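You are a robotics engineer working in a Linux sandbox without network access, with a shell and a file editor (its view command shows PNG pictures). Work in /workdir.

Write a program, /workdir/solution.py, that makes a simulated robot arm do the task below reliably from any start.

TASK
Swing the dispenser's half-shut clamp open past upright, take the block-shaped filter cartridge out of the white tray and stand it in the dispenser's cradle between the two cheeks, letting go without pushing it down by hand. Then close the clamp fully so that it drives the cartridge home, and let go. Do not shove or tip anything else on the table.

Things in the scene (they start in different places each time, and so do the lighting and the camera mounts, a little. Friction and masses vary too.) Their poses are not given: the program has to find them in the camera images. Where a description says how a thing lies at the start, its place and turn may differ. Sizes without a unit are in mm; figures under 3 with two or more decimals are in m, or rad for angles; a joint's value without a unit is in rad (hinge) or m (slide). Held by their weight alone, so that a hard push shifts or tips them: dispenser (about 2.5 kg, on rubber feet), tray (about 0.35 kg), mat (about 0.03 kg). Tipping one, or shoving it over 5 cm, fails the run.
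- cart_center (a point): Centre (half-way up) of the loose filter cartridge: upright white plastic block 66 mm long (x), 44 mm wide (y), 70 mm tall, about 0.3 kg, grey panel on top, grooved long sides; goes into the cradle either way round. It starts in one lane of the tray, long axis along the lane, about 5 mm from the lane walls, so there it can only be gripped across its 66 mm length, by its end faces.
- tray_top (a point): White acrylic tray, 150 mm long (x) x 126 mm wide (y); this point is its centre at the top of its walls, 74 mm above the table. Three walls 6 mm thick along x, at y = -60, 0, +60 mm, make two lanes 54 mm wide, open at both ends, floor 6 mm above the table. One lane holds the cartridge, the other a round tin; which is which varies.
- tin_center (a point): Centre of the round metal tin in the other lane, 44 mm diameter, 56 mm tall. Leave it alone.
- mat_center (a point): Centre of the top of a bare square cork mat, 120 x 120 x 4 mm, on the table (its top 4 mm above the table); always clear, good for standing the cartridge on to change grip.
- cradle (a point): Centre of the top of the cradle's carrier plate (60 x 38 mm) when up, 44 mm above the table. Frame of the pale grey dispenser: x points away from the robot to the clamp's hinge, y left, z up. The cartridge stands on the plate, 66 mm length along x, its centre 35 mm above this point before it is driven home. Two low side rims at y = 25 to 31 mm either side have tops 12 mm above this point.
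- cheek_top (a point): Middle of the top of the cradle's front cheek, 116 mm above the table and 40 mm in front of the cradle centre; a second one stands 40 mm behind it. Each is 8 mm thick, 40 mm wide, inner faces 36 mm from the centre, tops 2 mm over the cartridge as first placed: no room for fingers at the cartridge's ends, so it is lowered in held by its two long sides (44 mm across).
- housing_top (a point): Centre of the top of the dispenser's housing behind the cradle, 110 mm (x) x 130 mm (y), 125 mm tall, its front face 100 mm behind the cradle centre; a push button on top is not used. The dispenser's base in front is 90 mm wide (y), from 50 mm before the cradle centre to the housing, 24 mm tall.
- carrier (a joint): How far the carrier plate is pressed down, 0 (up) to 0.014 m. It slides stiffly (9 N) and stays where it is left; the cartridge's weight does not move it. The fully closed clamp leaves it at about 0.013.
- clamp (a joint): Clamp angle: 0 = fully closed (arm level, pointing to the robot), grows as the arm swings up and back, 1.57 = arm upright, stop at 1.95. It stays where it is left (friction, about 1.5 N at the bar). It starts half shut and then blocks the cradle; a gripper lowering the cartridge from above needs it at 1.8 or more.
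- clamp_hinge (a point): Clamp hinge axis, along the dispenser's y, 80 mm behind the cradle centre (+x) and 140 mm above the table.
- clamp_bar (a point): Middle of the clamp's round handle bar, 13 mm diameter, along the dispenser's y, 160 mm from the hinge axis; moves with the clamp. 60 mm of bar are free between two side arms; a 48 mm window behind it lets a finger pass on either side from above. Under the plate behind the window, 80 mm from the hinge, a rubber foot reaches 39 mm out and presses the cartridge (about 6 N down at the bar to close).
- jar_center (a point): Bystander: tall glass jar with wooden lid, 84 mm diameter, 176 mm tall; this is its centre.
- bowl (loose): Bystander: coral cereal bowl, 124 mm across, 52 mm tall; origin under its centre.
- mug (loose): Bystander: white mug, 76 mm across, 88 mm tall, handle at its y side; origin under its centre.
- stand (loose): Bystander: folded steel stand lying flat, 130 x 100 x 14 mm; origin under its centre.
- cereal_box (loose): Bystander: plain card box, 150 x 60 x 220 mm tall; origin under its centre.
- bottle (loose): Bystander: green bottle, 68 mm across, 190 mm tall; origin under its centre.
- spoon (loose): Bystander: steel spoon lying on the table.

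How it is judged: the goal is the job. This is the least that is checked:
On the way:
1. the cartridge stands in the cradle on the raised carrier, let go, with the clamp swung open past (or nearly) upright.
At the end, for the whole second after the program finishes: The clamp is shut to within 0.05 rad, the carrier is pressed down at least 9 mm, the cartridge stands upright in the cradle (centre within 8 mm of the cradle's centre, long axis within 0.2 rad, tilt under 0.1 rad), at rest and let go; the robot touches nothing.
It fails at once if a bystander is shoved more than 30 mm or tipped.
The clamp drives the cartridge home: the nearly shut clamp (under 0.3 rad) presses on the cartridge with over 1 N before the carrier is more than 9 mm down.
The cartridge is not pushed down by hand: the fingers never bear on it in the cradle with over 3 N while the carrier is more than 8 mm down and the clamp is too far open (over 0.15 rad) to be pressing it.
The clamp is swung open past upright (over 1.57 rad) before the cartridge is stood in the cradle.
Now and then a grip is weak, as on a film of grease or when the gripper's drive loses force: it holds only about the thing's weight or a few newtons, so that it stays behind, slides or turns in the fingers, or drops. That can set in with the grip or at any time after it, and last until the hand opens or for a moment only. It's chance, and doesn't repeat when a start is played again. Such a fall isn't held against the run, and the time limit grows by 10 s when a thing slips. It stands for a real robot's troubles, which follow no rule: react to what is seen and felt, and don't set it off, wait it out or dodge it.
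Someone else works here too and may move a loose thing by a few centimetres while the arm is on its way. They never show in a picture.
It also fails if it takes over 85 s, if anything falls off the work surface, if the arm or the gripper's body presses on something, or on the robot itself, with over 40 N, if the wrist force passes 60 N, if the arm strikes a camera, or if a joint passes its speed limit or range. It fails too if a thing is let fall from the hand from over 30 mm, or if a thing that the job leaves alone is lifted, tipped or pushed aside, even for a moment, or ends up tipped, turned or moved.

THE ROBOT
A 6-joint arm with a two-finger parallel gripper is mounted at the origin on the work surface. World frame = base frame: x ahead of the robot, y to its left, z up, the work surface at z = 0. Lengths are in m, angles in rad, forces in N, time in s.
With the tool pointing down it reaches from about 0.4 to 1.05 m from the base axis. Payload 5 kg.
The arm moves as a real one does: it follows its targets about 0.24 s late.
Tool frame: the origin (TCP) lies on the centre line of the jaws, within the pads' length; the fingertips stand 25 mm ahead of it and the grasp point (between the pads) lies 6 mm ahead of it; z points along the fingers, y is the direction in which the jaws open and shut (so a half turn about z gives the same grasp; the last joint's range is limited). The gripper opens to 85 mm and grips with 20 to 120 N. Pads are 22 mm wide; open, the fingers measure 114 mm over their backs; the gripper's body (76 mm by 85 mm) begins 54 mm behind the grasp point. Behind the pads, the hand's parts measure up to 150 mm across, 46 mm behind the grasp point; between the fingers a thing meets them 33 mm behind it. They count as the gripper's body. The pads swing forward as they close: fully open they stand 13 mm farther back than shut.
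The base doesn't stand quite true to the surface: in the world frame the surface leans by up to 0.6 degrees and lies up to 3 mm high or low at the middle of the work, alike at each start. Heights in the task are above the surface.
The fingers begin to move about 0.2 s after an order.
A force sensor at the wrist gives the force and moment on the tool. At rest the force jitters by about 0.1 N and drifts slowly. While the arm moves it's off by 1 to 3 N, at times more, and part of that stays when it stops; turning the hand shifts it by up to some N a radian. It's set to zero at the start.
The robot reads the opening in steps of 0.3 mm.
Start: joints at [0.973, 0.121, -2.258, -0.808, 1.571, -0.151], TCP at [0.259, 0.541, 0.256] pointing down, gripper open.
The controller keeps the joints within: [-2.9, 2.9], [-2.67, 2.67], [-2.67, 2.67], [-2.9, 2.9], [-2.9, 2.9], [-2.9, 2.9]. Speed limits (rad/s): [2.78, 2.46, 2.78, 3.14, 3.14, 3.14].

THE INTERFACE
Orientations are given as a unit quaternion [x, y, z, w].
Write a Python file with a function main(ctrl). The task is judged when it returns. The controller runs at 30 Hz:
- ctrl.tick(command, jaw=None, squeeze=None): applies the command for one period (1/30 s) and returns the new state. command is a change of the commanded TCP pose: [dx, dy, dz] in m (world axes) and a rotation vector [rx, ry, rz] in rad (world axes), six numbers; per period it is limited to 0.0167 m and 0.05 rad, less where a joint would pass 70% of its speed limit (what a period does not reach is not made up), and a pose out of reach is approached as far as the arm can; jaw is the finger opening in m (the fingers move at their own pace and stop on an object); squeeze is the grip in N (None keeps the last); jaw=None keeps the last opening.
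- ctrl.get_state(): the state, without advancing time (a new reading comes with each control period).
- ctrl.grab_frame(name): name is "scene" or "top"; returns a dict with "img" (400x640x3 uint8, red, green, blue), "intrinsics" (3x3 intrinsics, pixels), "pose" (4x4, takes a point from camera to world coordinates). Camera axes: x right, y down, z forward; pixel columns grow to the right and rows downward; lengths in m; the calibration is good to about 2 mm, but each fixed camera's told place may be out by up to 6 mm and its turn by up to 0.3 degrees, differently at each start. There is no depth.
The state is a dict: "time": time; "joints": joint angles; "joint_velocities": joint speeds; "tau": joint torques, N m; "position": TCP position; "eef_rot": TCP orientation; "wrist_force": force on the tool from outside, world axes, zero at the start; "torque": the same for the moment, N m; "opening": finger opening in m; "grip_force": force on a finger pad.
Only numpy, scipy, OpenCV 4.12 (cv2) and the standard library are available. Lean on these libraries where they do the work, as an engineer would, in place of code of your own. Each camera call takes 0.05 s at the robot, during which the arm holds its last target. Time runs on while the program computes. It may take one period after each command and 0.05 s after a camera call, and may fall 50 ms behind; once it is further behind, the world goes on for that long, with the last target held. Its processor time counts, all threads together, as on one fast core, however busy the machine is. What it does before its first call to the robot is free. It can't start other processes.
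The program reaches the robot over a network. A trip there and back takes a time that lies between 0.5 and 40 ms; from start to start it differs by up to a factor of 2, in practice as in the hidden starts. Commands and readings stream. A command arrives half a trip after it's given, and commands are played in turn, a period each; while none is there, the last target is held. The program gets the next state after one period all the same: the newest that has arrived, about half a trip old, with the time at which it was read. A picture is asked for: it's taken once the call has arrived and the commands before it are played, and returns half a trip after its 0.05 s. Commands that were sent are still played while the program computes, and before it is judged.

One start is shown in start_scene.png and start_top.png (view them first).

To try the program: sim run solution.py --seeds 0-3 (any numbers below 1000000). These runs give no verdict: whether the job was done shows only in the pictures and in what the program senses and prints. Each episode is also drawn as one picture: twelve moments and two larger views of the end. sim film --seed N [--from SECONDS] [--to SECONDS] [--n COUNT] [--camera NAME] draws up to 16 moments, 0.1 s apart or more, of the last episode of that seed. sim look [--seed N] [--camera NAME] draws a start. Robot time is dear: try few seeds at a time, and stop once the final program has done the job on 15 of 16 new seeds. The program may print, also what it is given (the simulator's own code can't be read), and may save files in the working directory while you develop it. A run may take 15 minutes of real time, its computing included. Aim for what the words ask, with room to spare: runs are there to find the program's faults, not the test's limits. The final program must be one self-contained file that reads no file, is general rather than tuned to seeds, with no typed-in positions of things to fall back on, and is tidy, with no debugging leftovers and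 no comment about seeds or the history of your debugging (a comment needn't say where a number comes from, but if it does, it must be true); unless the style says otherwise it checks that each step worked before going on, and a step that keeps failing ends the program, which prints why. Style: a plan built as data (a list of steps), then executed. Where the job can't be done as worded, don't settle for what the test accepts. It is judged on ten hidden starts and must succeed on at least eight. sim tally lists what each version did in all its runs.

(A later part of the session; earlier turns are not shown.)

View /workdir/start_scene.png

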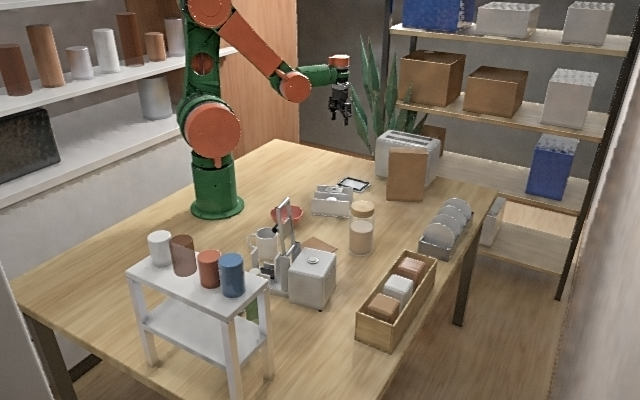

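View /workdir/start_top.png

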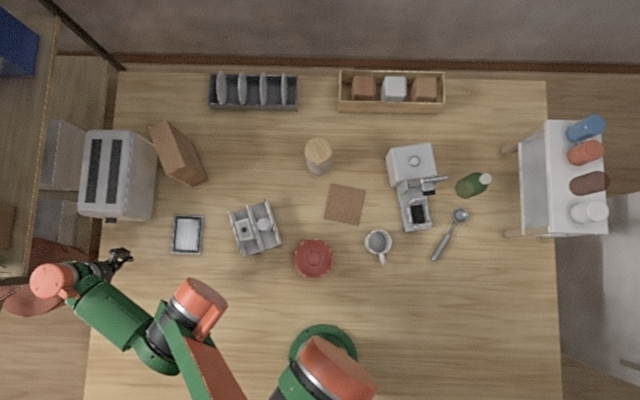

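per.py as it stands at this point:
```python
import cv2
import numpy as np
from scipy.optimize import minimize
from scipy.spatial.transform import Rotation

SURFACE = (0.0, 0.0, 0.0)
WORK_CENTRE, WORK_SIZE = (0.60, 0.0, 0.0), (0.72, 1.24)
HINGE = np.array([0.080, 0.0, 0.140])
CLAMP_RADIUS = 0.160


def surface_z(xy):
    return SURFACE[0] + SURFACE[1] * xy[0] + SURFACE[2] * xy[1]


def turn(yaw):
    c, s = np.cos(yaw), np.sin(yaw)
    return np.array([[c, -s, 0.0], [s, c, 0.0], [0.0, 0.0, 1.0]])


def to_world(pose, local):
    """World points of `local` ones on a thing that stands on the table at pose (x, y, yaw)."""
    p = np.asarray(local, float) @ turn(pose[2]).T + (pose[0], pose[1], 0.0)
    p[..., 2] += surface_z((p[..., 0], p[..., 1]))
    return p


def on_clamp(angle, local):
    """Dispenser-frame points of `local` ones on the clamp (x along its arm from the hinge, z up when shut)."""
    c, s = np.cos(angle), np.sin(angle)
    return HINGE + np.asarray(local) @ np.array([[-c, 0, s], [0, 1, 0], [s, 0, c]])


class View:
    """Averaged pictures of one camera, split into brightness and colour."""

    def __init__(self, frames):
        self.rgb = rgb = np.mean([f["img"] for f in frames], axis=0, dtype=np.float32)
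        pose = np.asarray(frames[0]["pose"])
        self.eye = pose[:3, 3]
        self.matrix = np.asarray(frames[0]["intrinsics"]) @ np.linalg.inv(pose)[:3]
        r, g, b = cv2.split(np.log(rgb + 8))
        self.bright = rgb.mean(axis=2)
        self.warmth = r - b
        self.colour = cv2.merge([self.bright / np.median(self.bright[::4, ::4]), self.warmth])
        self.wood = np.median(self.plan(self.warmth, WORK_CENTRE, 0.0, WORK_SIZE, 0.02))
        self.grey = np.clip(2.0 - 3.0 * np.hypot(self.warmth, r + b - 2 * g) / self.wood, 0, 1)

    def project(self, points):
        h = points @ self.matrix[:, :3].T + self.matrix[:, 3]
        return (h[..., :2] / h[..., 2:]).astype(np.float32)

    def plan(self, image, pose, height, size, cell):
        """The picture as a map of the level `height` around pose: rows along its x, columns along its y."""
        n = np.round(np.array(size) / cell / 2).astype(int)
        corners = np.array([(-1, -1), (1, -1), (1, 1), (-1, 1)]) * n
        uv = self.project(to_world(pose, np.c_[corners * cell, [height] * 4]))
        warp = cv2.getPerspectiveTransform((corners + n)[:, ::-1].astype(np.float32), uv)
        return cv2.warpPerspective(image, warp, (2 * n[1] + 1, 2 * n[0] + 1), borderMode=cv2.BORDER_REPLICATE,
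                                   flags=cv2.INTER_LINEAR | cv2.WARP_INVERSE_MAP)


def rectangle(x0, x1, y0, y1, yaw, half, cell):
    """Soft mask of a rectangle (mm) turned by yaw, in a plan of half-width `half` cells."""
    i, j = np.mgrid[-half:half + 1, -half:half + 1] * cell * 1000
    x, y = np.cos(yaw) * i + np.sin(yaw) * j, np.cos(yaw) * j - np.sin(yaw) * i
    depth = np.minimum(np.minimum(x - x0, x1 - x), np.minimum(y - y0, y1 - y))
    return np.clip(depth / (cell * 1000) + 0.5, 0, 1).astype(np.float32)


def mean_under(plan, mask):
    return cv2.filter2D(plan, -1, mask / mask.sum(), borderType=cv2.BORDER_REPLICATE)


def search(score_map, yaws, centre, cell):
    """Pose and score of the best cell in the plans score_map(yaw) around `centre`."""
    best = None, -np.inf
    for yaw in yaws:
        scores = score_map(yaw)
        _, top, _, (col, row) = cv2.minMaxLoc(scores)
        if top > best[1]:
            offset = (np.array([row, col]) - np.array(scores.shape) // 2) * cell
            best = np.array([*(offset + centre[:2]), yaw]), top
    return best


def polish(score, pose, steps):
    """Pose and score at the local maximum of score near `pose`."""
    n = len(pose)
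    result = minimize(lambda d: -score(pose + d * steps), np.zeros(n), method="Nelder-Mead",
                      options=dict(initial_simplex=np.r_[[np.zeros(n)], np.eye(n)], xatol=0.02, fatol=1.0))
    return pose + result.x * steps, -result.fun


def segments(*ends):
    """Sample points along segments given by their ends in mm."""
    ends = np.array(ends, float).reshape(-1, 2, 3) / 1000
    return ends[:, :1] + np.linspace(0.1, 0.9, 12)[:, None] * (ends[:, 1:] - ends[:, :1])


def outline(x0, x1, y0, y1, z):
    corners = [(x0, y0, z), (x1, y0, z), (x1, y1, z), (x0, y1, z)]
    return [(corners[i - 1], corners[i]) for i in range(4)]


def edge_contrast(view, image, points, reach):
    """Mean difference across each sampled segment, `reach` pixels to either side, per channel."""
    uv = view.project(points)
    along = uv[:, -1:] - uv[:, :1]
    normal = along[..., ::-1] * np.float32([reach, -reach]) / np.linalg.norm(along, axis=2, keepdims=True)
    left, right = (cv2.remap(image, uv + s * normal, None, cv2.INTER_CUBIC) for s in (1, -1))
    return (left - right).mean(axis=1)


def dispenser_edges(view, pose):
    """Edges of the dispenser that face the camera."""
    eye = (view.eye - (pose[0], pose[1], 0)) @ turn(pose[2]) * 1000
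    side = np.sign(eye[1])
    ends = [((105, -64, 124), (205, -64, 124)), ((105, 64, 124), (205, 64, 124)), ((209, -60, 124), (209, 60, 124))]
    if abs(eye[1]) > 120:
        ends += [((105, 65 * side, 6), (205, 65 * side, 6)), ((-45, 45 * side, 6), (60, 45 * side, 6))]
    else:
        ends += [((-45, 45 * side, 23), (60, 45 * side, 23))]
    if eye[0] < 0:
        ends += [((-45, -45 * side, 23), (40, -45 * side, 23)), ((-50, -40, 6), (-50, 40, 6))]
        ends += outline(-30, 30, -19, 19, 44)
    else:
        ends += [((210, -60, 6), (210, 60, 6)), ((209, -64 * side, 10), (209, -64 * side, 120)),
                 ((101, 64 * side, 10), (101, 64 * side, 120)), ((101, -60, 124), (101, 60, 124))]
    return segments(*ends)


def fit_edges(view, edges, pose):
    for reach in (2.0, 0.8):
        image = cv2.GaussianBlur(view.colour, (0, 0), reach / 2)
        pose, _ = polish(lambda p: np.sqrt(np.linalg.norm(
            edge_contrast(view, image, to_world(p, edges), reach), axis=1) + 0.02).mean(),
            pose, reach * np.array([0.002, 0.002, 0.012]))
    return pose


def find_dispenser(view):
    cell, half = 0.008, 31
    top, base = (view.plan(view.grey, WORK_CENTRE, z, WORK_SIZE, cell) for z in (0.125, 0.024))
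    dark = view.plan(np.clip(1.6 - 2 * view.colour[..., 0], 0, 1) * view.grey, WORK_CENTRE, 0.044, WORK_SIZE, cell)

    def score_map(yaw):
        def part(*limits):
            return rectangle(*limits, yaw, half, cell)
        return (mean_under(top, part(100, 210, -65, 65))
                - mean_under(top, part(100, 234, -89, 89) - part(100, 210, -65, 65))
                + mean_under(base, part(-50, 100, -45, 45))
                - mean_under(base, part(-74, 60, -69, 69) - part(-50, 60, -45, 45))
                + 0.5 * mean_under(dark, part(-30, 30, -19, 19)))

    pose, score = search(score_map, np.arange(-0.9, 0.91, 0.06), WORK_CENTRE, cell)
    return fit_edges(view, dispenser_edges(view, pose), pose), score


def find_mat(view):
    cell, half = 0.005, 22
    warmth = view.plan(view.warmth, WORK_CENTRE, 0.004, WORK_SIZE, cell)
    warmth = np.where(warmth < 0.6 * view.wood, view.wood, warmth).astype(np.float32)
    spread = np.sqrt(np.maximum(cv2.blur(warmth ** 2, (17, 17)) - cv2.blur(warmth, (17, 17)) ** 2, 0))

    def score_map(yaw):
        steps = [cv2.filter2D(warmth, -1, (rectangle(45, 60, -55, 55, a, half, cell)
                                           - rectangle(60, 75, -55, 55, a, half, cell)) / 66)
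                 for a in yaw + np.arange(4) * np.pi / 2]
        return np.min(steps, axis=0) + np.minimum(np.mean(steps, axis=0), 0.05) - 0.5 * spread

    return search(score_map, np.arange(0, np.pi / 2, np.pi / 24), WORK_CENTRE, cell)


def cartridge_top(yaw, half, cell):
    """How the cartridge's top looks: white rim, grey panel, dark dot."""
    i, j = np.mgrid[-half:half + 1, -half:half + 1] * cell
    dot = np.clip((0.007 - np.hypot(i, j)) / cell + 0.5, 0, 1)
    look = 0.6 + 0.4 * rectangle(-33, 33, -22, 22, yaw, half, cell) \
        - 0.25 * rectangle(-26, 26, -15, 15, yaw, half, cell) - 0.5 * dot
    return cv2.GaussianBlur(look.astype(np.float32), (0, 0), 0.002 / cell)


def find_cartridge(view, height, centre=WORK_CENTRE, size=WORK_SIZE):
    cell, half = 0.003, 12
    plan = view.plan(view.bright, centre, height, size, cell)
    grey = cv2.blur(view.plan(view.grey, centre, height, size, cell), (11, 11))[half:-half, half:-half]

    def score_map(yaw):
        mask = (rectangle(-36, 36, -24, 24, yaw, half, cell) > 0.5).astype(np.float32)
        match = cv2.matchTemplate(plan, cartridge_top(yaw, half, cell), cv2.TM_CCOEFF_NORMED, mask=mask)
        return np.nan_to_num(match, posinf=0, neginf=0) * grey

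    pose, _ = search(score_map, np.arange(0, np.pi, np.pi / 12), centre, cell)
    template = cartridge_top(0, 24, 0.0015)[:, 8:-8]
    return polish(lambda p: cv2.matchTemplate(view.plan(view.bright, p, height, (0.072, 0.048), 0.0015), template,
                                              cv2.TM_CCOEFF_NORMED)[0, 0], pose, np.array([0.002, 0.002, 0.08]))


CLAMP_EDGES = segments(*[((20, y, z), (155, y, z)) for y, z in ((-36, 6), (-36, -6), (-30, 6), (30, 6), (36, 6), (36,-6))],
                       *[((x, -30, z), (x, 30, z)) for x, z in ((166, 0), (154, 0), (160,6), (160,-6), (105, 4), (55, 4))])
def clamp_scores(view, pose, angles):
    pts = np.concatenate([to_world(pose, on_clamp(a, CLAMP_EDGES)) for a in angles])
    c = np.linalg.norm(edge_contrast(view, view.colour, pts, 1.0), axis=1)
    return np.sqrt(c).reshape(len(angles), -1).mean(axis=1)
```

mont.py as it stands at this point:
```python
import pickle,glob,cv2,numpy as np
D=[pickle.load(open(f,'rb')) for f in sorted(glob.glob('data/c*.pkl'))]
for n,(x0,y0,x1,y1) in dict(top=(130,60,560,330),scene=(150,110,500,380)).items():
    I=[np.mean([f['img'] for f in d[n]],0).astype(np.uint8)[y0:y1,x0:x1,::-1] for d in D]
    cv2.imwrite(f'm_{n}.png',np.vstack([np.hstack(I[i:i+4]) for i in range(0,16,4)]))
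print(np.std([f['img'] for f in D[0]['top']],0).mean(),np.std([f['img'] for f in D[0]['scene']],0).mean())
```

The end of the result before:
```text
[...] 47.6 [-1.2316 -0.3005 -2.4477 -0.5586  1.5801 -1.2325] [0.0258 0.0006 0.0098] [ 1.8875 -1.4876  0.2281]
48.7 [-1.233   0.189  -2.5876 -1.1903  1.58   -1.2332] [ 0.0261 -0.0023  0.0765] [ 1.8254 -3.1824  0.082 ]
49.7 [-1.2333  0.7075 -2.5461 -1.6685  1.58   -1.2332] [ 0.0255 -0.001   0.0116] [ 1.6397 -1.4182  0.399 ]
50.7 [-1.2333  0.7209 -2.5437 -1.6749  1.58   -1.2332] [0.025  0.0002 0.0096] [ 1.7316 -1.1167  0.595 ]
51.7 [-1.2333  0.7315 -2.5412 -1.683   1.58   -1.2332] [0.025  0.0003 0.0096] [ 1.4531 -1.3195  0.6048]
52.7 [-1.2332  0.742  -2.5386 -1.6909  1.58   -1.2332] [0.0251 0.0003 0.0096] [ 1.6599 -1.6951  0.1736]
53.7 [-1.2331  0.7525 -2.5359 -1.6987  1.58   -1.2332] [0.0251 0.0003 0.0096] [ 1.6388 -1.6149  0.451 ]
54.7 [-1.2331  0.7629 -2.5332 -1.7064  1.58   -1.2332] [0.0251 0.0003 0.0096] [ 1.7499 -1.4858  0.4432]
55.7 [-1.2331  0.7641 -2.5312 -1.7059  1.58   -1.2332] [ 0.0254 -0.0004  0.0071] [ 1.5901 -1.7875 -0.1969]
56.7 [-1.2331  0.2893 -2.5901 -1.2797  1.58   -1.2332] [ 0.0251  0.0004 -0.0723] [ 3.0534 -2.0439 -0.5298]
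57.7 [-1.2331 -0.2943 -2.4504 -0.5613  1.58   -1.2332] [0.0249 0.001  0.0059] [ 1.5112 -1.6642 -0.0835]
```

```bash
cd /workdir; cat > a3.py <<'E'
import pickle,numpy as np,cv2
from scipy.spatial.transform import Rotation as Ro
from scipy.optimize import least_squares
from scipy import signal
from per import View
np.set_printoptions(precision=4,suppress=True,linewidth=200)
L,F=pickle.load(open('data/e1.pkl','rb'))
q=np.array([l['joints'] for l in L]);p=np.array([l['position'] for l in L]);R=Ro.from_quat([l['eef_rot'] for l in L])
z=R.apply([0,0,1])
def res(x):
    h,l1,l2,w,lat,T=x
    a1=q[:,1];a2=a1-q[:,2];a3=a2+q[:,3]
    r=l1*np.sin(a1)+l2*np.sin(a2)+w*np.sin(a3);zz=h+l1*np.cos(a1)+l2*np.cos(a2)+w*np.cos(a3)
    c,s=np.cos(q[:,0]),np.sin(q[:,0])
    return (np.c_[r*c-lat*s,r*s+lat*c,zz]+T*z-p).ravel()
o=least_squares(res,[.4,.41,.41,.25,.09,.27]);print(o.x,np.abs(o.fun).max())
I=[]
for s,t,sc in F:
    v=View([t]);c=s['position']-.32*Ro.from_quat(s['eef_rot']).apply([0,0,1]);u=v.project(c)
    im=cv2.getRectSubPix(t['img'],(70,70),tuple(map(float,u)));I.append(cv2.resize(im[...,::-1],None,fx=8,fy=8,interpolation=cv2.INTER_CUBIC))
cv2.imwrite('a.png',np.vstack([np.hstack(I[:3]),np.hstack(I[3:])]))
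# dynamics z
t=np.array([l['time'] for l in L]);cp=np.array([l['cp'] for l in L])
for a,b in((3.1,6.5),(7.1,9),(11.3,15),(17.2,19)):
    m=(t>a)&(t<b);u=cp[m,2]-cp[m,2][0];y=p[m,2]-cp[m,2][0];tt=t[m]-t[m][0]
    def f(x):
        w,zt,d,tau,o=x;tg=np.arange(0,tt[-1]+.01,.002)
        yy=signal.lsim(([w*w],np.polymul([1,2*zt*w,w*w],[tau,1])),np.interp(tg-d,tt,u),tg)[1];return np.interp(tt,tg,yy)+o-y
    o=least_squares(f,[10,.5,.1,.03,0]);print(o.x,np.abs(o.fun).max())
E
python3 a3.py
```

View /workdir/a.png

```text
[0.3491 0.4156 0.4133 0.2575 0.0903 0.2065] 1.2084944156498523e-11
[11.8951  0.3232  0.0762  0.1007  0.0009] 0.0020265058709882378
[11.5192  0.2544  0.0607  0.1296 -0.0001] 0.0013078733143802035
[10.0282  0.6463  0.0892  0.      0.002 ] 0.010491886912238688
[10.3302  0.7285  0.0839  0.     -0.0001] 0.0024343468044674263
scipy/signal/_ltisys.py:1970: RuntimeWarning: overflow encountered in matmul
  xout[i] = xout[i-1] @ Ad + U[i-1] @ Bd0 + U[i] @ Bd1
scipy/signal/_ltisys.py:1972: RuntimeWarning: invalid value encountered in matmul
  yout = squeeze(xout @ C.T) + squeeze(U @ D.T)
scipy/linalg/_matfuncs.py:389: RuntimeWarning: overflow encountered in matmul
  eAw = eAw @ eAw
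scipy/signal/_ltisys.py:1968: RuntimeWarning: invalid value encountered in subtract
  Bd0 = expMT[n_states:n_states + n_inputs, :n_states] - Bd1
scipy/signal/_ltisys.py:1970: RuntimeWarning: invalid value encountered in matmul
  xout[i] = xout[i-1] @ Ad + U[i-1] @ Bd0 + U[i] @ Bd1
scipy/linalg/_matfuncs.py:389: RuntimeWarning: invalid value encountered in matmul
  eAw = eAw @ eAw
scipy/optimize/_lsq/trf.py:527: RuntimeWarning: overflow encountered in dot
  cost_new = 0.5 * np.dot(f_new, f_new)
```

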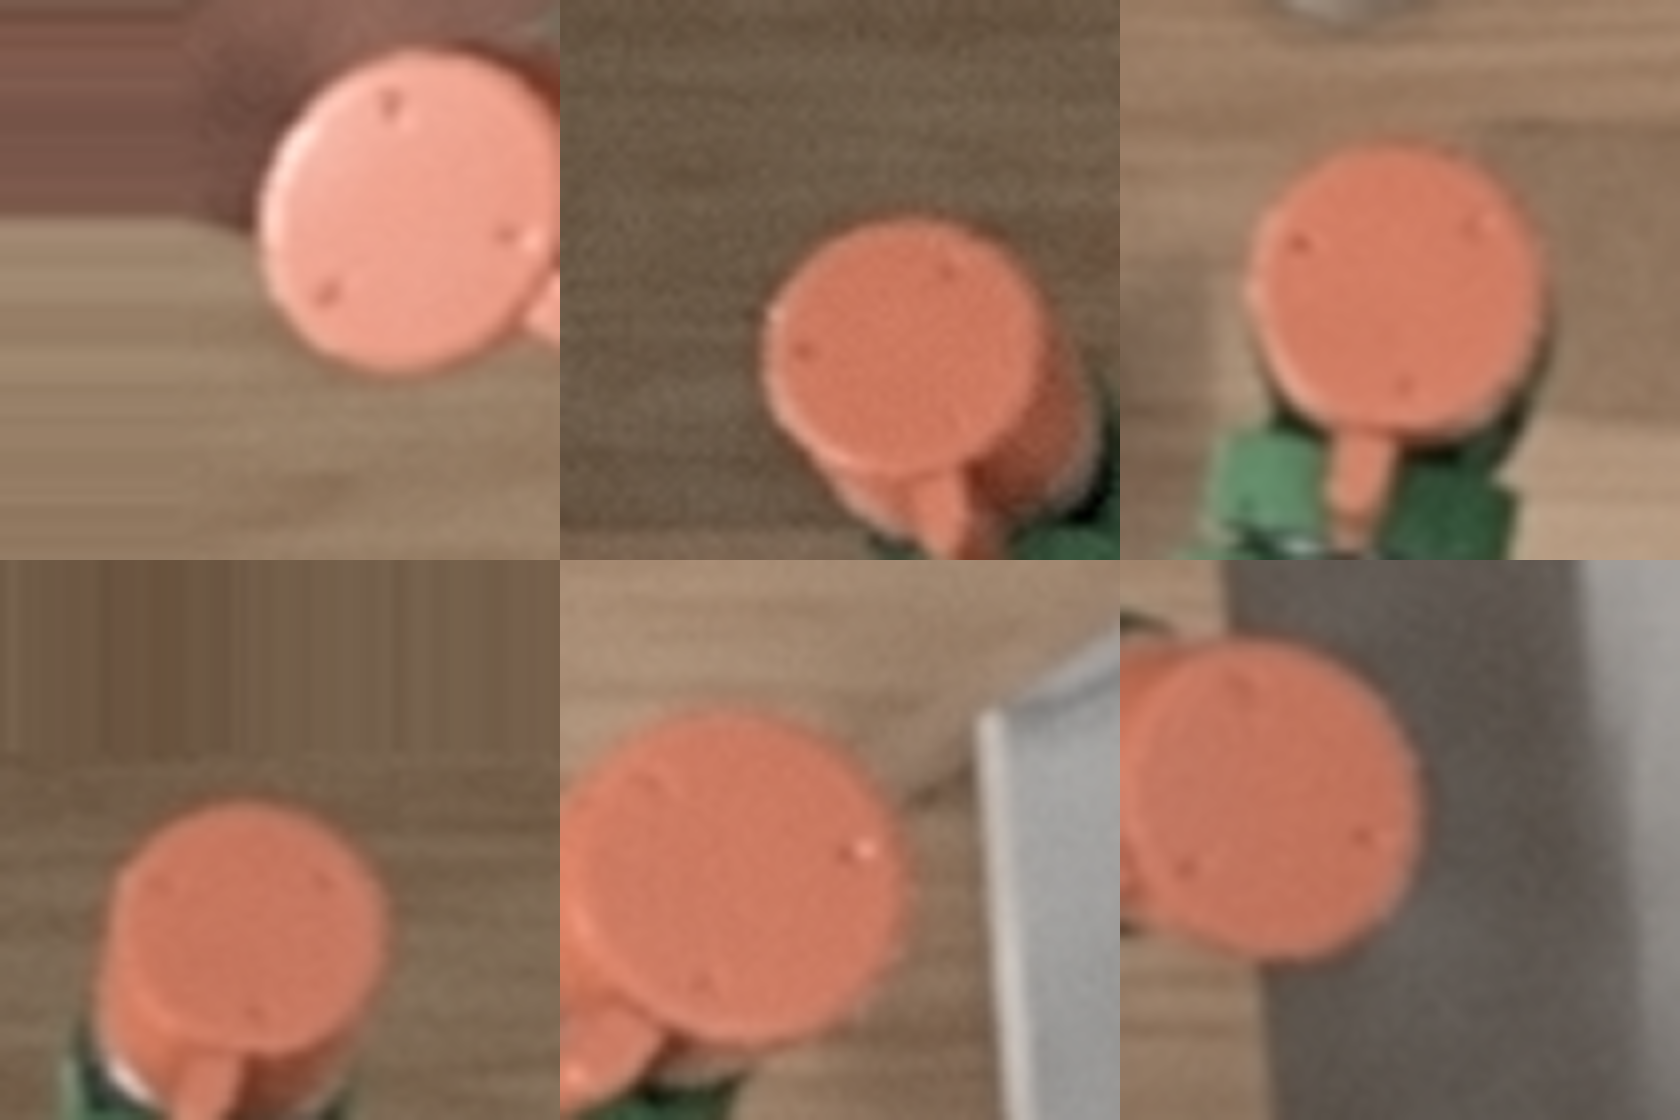

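```bash
cd /workdir; python3 - <<'E'
s=open('per.py').read()
a=s.index('def find_mat');b=s.index('def cartridge_top')
s=s[:a]+'''def find_mat(view):
    """The mat is an even square, a little warmer in colour than the wood on all four sides."""
    cell, half = 0.005, 22
    warmth = view.plan(view.warmth, WORK_CENTRE, 0.004, WORK_SIZE, cell)
    foreign = (warmth < 0.6 * view.wood) | (warmth > view.wood + 0.3)
    warmth[foreign] = view.wood
    spread = np.sqrt(np.maximum(cv2.blur(warmth ** 2, (17, 17)) - cv2.blur(warmth, (17, 17)) ** 2, 0))
    penalty = spread + cv2.blur(foreign.astype(np.float32), (17, 17))

    def score_map(yaw):
        steps = [mean_under(warmth, rectangle(45, 60, -55, 55, a, half, cell))
                 - mean_under(warmth, rectangle(60, 75, -55, 55, a, half, cell))
                 for a in yaw + np.arange(4) * np.pi / 2]
        return np.min(steps, axis=0) + np.mean(steps, axis=0) - penalty

    return search(score_map, np.arange(0, np.pi / 2, np.pi / 16), WORK_CENTRE, cell)


'''+s[b:]
a=s.index('CLAMP_EDGES')
s=s[:a]+'''
CLAMP_RODS = segments(((160, -38, 0), (160, 38, 0)), ((105, -34, 0), (160, -34, 0)), ((105, 34, 0), (160, 34, 0)),
                      ((10, -34, 0), (55, -34, 0)), ((10, 34, 0), (55, 34, 0)), ((80, -15, -33), (80, 15, -33)))


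def ridge(view, points, reach):
    """How far each sampled segment differs in colour from both its sides."""
    uv = view.project(points)
    along = uv[:, -1:] - uv[:, :1]
    normal = along[..., ::-1] * np.float32([1, -1]) / np.linalg.norm(along, axis=2, keepdims=True)
    cuts = [cv2.remap(view.colour, uv + s * reach * normal, None, cv2.INTER_LINEAR) for s in (-1, -0.3, 0, 0.3, 1)]
    core = np.mean(cuts[1:4], axis=0)
    return np.minimum(*(np.linalg.norm(core - side, axis=2) for side in cuts[::4])).mean(axis=1), core[..., 0].mean(axis=1)


def clamp_scores(view, pose, angles):
    pts = np.concatenate([to_world(pose, on_clamp(a, CLAMP_RODS)) for a in angles])
    r, b = ridge(view, pts, 3.5)
    r, b = r.reshape(len(angles), -1), b.reshape(len(angles), -1)
    return r, b
'''
open('per.py','w').write(s)
E
cat > t2.py <<'E'
import pickle,glob,time
from per import *
np.set_printoptions(precision=3,suppress=True,linewidth=200)
D=[pickle.load(open(f,'rb')) for f in sorted(glob.glob('data/c*.pkl'))]
A=np.arange(0,1.96,.005);I=[]
for d in D:
    v=View(d['top']);p,s=find_dispenser(v);print(*find_mat(v))
    cols=[]
    for loc in ([(160,y,0) for y in range(-60,61,2)],[(80,y,-33) for y in range(-60,61,2)]):
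        P=np.array([to_world(p,on_clamp(a,np.array(loc)/1000)) for a in A])
        cols.append(cv2.remap(v.rgb,v.project(P),None,cv2.INTER_CUBIC)[...,::-1])
    r,b=clamp_scores(v,p,A)
    g=np.full((len(A),100,3),255,np.uint8)
    for y,c in ((r[:,0]*200,(0,0,255)),(r[:,1:5].mean(1)*200,(0,160,0)),(b[:,5]*50,(0,0,0))):
        cv2.polylines(g,[np.c_[y,np.arange(len(A))].astype(np.int32)],False,c)
    I.append(np.hstack([*[np.clip(c,0,255).astype(np.uint8) for c in cols],g]))
cv2.imwrite('a.png',np.vstack([np.hstack(I[i:i+8]) for i in range(0,16,8)]))
E
python3 t2.py
```

View /workdir/a.png

```text
[ 0.925 -0.33   0.   ] 0.05004194378852844
[0.505 0.075 0.589] 0.107802614569664
[ 0.51  -0.025  0.196] 0.12857289612293243
[ 0.52  -0.005  0.196] 0.08353748917579651
[0.545 0.02  0.   ] 0.09896992892026901
[0.345 0.145 0.   ] 0.0973685085773468
[ 0.54  -0.045  0.   ] 0.07824401557445526
[0.38  0.125 0.785] 0.1093212142586708
[0.34  0.21  0.982] 0.09587942808866501
[0.59  0.015 0.196] 0.071436807513237
[0.46  0.285 0.785] 0.06316603720188141
[0.54  0.02  0.196] 0.08057372272014618
[0.335 0.175 0.   ] 0.08689109981060028
[0.325 0.16  0.982] 0.08883818238973618
[0.46  0.125 0.   ] 0.09622151404619217
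[0.6   0.11  1.374] 0.09695187211036682
```

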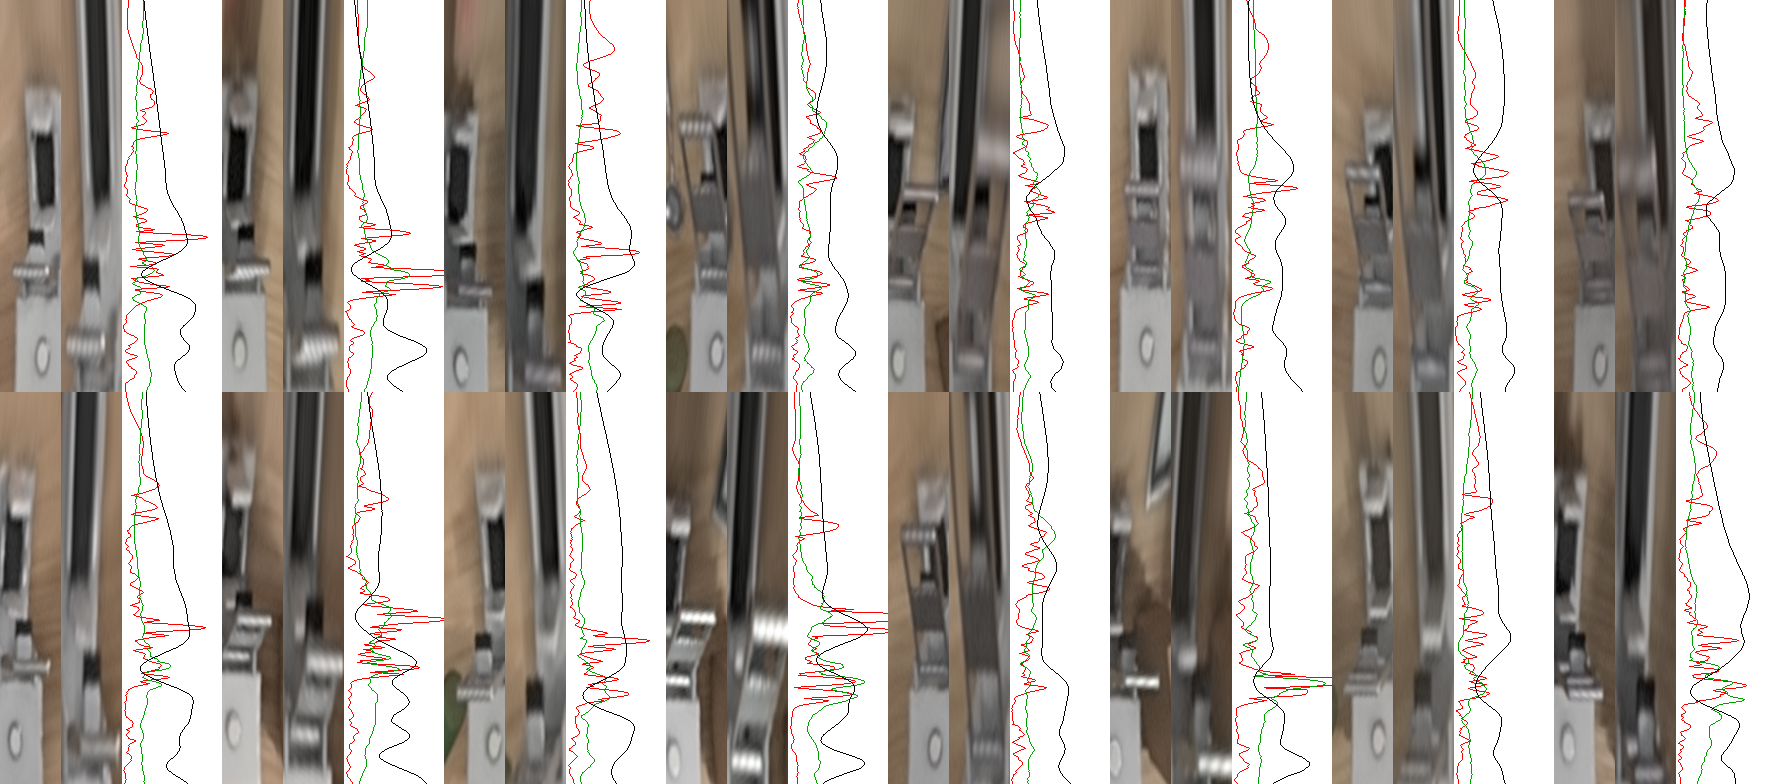

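```bash
cd /workdir; python3 - <<'E'
s=open('per.py').read()
a=s.index('CLAMP_RODS')
s=s[:a]+'''
BODY = [(100, 210, -65, 65, 4, 125), (-44, -36, -20, 20, 40, 116), (-50, 100, -45, 45, 4, 24)]
CLAMP = [(20, 166, 30, 38, -5, 5), (20, 166, -38, -30, -5, 5), (154, 166, -34, 34, -5, 5), (55, 105, -30, 30, -2, 2),
         (74, 86, -16, 16, -39, -27)]


def silhouettes(boxes, eyes):
    """Sampled edges of boxes, and for each eye a weight per edge: its length if it is on the outline, else 0."""
    ends, weights = [], []
    for limits in np.reshape(boxes, (-1, 3, 2)):
        facing = (eyes[:, :, None] * 1000 - limits) * (-1, 1) > 0
        for axis, a, b in np.ndindex(3, 2, 2):
            i, j = (axis + 1) % 3, (axis + 2) % 3
            edge = limits.T.copy()
            edge[:, i], edge[:, j] = limits[i, a], limits[j, b]
            length = np.ptp(limits[axis])
            if length > 25:
                ends.append(edge)
                weights.append(np.sqrt(length) * (facing[:, i, a] != facing[:, j, b]))
    return segments(*ends), np.transpose(weights)


def outline_scores(view, points, weights, shift):
    """Weighted edge strength of each of many outlines (points: outline, edge, sample, xyz)."""
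    uv = view.project(points).reshape(-1, points.shape[-2], 2) + np.float32(shift).reshape(-1, 1, 2)
    along = uv[:, -1:] - uv[:, :1]
    normal = along[..., ::-1] * np.float32([0.8, -0.8]) / np.linalg.norm(along, axis=2, keepdims=True)
    left, right = (cv2.remap(view.colour, uv + s * normal, None, cv2.INTER_LINEAR) for s in (1, -1))
    steps = (left - right).reshape(len(uv), 2, -1, 2).mean(axis=2)
    strength = np.tanh(np.linalg.norm(steps, axis=2) / 0.15).mean(axis=1)
    return (strength.reshape(len(points), -1) * weights).sum(axis=1) / weights.sum(axis=1)


def clamp_scores(view, pose, angles):
    eye = (view.eye - to_world(pose, (0, 0, 0))) @ turn(pose[2])
    points, weights = silhouettes(BODY, eye[None])
    shifts = np.mgrid[-5:5.1:.5, -5:5.1:.5].reshape(2, -1).T
    fit = outline_scores(view, np.tile(to_world(pose, points), (len(shifts), 1, 1, 1)), weights, np.repeat(shifts, len(points), axis=0))
    shift = shifts[np.argmax(fit - 0.002 * (shifts ** 2).sum(axis=1))]
    turns = np.array([on_clamp(a, np.eye(3)) - HINGE for a in angles])
    points, weights = silhouettes(CLAMP, turns @ (eye - HINGE))
    return outline_scores(view, to_world(pose, HINGE + points @ turns[:, None]), weights, shift), shift, points, weights
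'''
open('per.py','w').write(s)
E
cat > t2.py <<'E'
import pickle,glob,time
from per import *
np.set_printoptions(precision=3,suppress=True,linewidth=200)
D=[pickle.load(open(f,'rb')) for f in sorted(glob.glob('data/c*.pkl'))]
A=np.arange(0,1.96,.01);I=[]
def draw(v,P,sh,c,w,h,s):
    u=np.round(v.project(c)).astype(int); o=u-[w//2,h//2]
    im=cv2.resize(v.rgb[o[1]:o[1]+h,o[0]:o[0]+w,::-1].astype(np.uint8),None,fx=s,fy=s,interpolation=cv2.INTER_CUBIC)
    for p in ((v.project(P)+sh-o+.5)*s-.5).reshape(-1,2): cv2.circle(im,tuple(np.round(p).astype(int)),1,(0,0,255),-1)
    return im
for d in D:
    v=View(d['top']);p,s=find_dispenser(v);w=View(d['scene'])
    t=time.process_time()
    R=[clamp_scores(x,p,A) for x in (v,w)];k=(R[0][0]+R[1][0]).argmax()
    S=R[0][0]+R[1][0]
    print(A[k],[(float(A[r[0].argmax()].round(2)),r[1]) for r in R],S[k].round(2),S[abs(A-A[k])>.1].max().round(2),time.process_time()-t)
    g=np.full((330,len(A)//2*2,3),255,np.uint8)
    for y,c in ((R[0][0],(0,0,255)),(R[1][0],(0,160,0)),(S/2,(0,0,0))):
        cv2.polylines(g,[np.c_[np.arange(len(A)),330-y*330].astype(np.int32)],False,c)
    I.append(np.hstack([*[draw(x,to_world(p,on_clamp(A[k],r[2][r[3][k]>0])),r[1],to_world(p,on_clamp(A[k],[.08,0,0])),46,55,6) for x,r in zip((v,w),R)],g[:,::2]]))
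I+=[I[0]*0]*2
cv2.imwrite('a.png',np.vstack([np.hstack(I[i:i+3]) for i in range(0,18,3)]))
E
python3 t2.py
```

View /workdir/a.png

```text
1.34 [(1.33, array([ 0. , -0.5])), (1.38, array([-2., -2.]))] 1.42 1.11 0.05978402400000005
1.37 [(1.37, array([0.5, 0.5])), (1.31, array([0., 2.]))] 1.54 1.15 0.04930330699999996
1.46 [(1.5, array([0., 0.])), (1.41, array([-1. ,  0.5]))] 1.45 1.18 0.04714566100000006
0.67 [(0.59, array([ 0.5, -0.5])), (0.67, array([-1.5, -1.5]))] 1.49 1.27 0.04658107899999964
0.9500000000000001 [(0.95, array([ 0. , -0.5])), (0.95, array([0., 2.]))] 1.3 1.02 0.0424235679999998
0.93 [(0.24, array([0., 0.])), (0.99, array([-0.5,  0. ]))] 1.15 1.05 0.049137778999999604
0.87 [(0.8, array([0. , 0.5])), (0.86, array([2.5, 2.5]))] 1.4 1.09 0.04493644599999991
1.01 [(1.0, array([0. , 0.5])), (1.02, array([0., 0.]))] 1.34 1.09 0.0487776000000002
1.3900000000000001 [(1.4, array([-0.5,  0.5])), (0.21, array([ 0., -1.]))] 1.47 1.2 0.04500059599999995
1.1500000000000001 [(1.15, array([0.5, 1. ])), (1.17, array([-3. , -0.5]))] 1.48 1.4 0.04847779799999996
1.55 [(1.6, array([0. , 2.5])), (1.54, array([-2.5,  2.5]))] 1.21 1.07 0.04479185799999952
1.12 [(1.12, array([-0.5,  0. ])), (1.16, array([0. , 2.5]))] 1.6 1.33 0.05722785200000047
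0.71 [(0.7, array([ 0.5, -0.5])), (0.78, array([1., 0.]))] 1.43 1.14 0.04417090899999998
1.45 [(1.46, array([0. , 0.5])), (1.43, array([-1.,  0.]))] 1.5 1.13 0.04933979099999952
1.51 [(1.51, array([0., 1.])), (1.48, array([-0.5,  1.5]))] 1.29 1.08 0.04466970600000053
1.52 [(1.5, array([0. , 0.5])), (1.73, array([-0.5,  0. ]))] 1.44 1.27 0.05102282899999988
```

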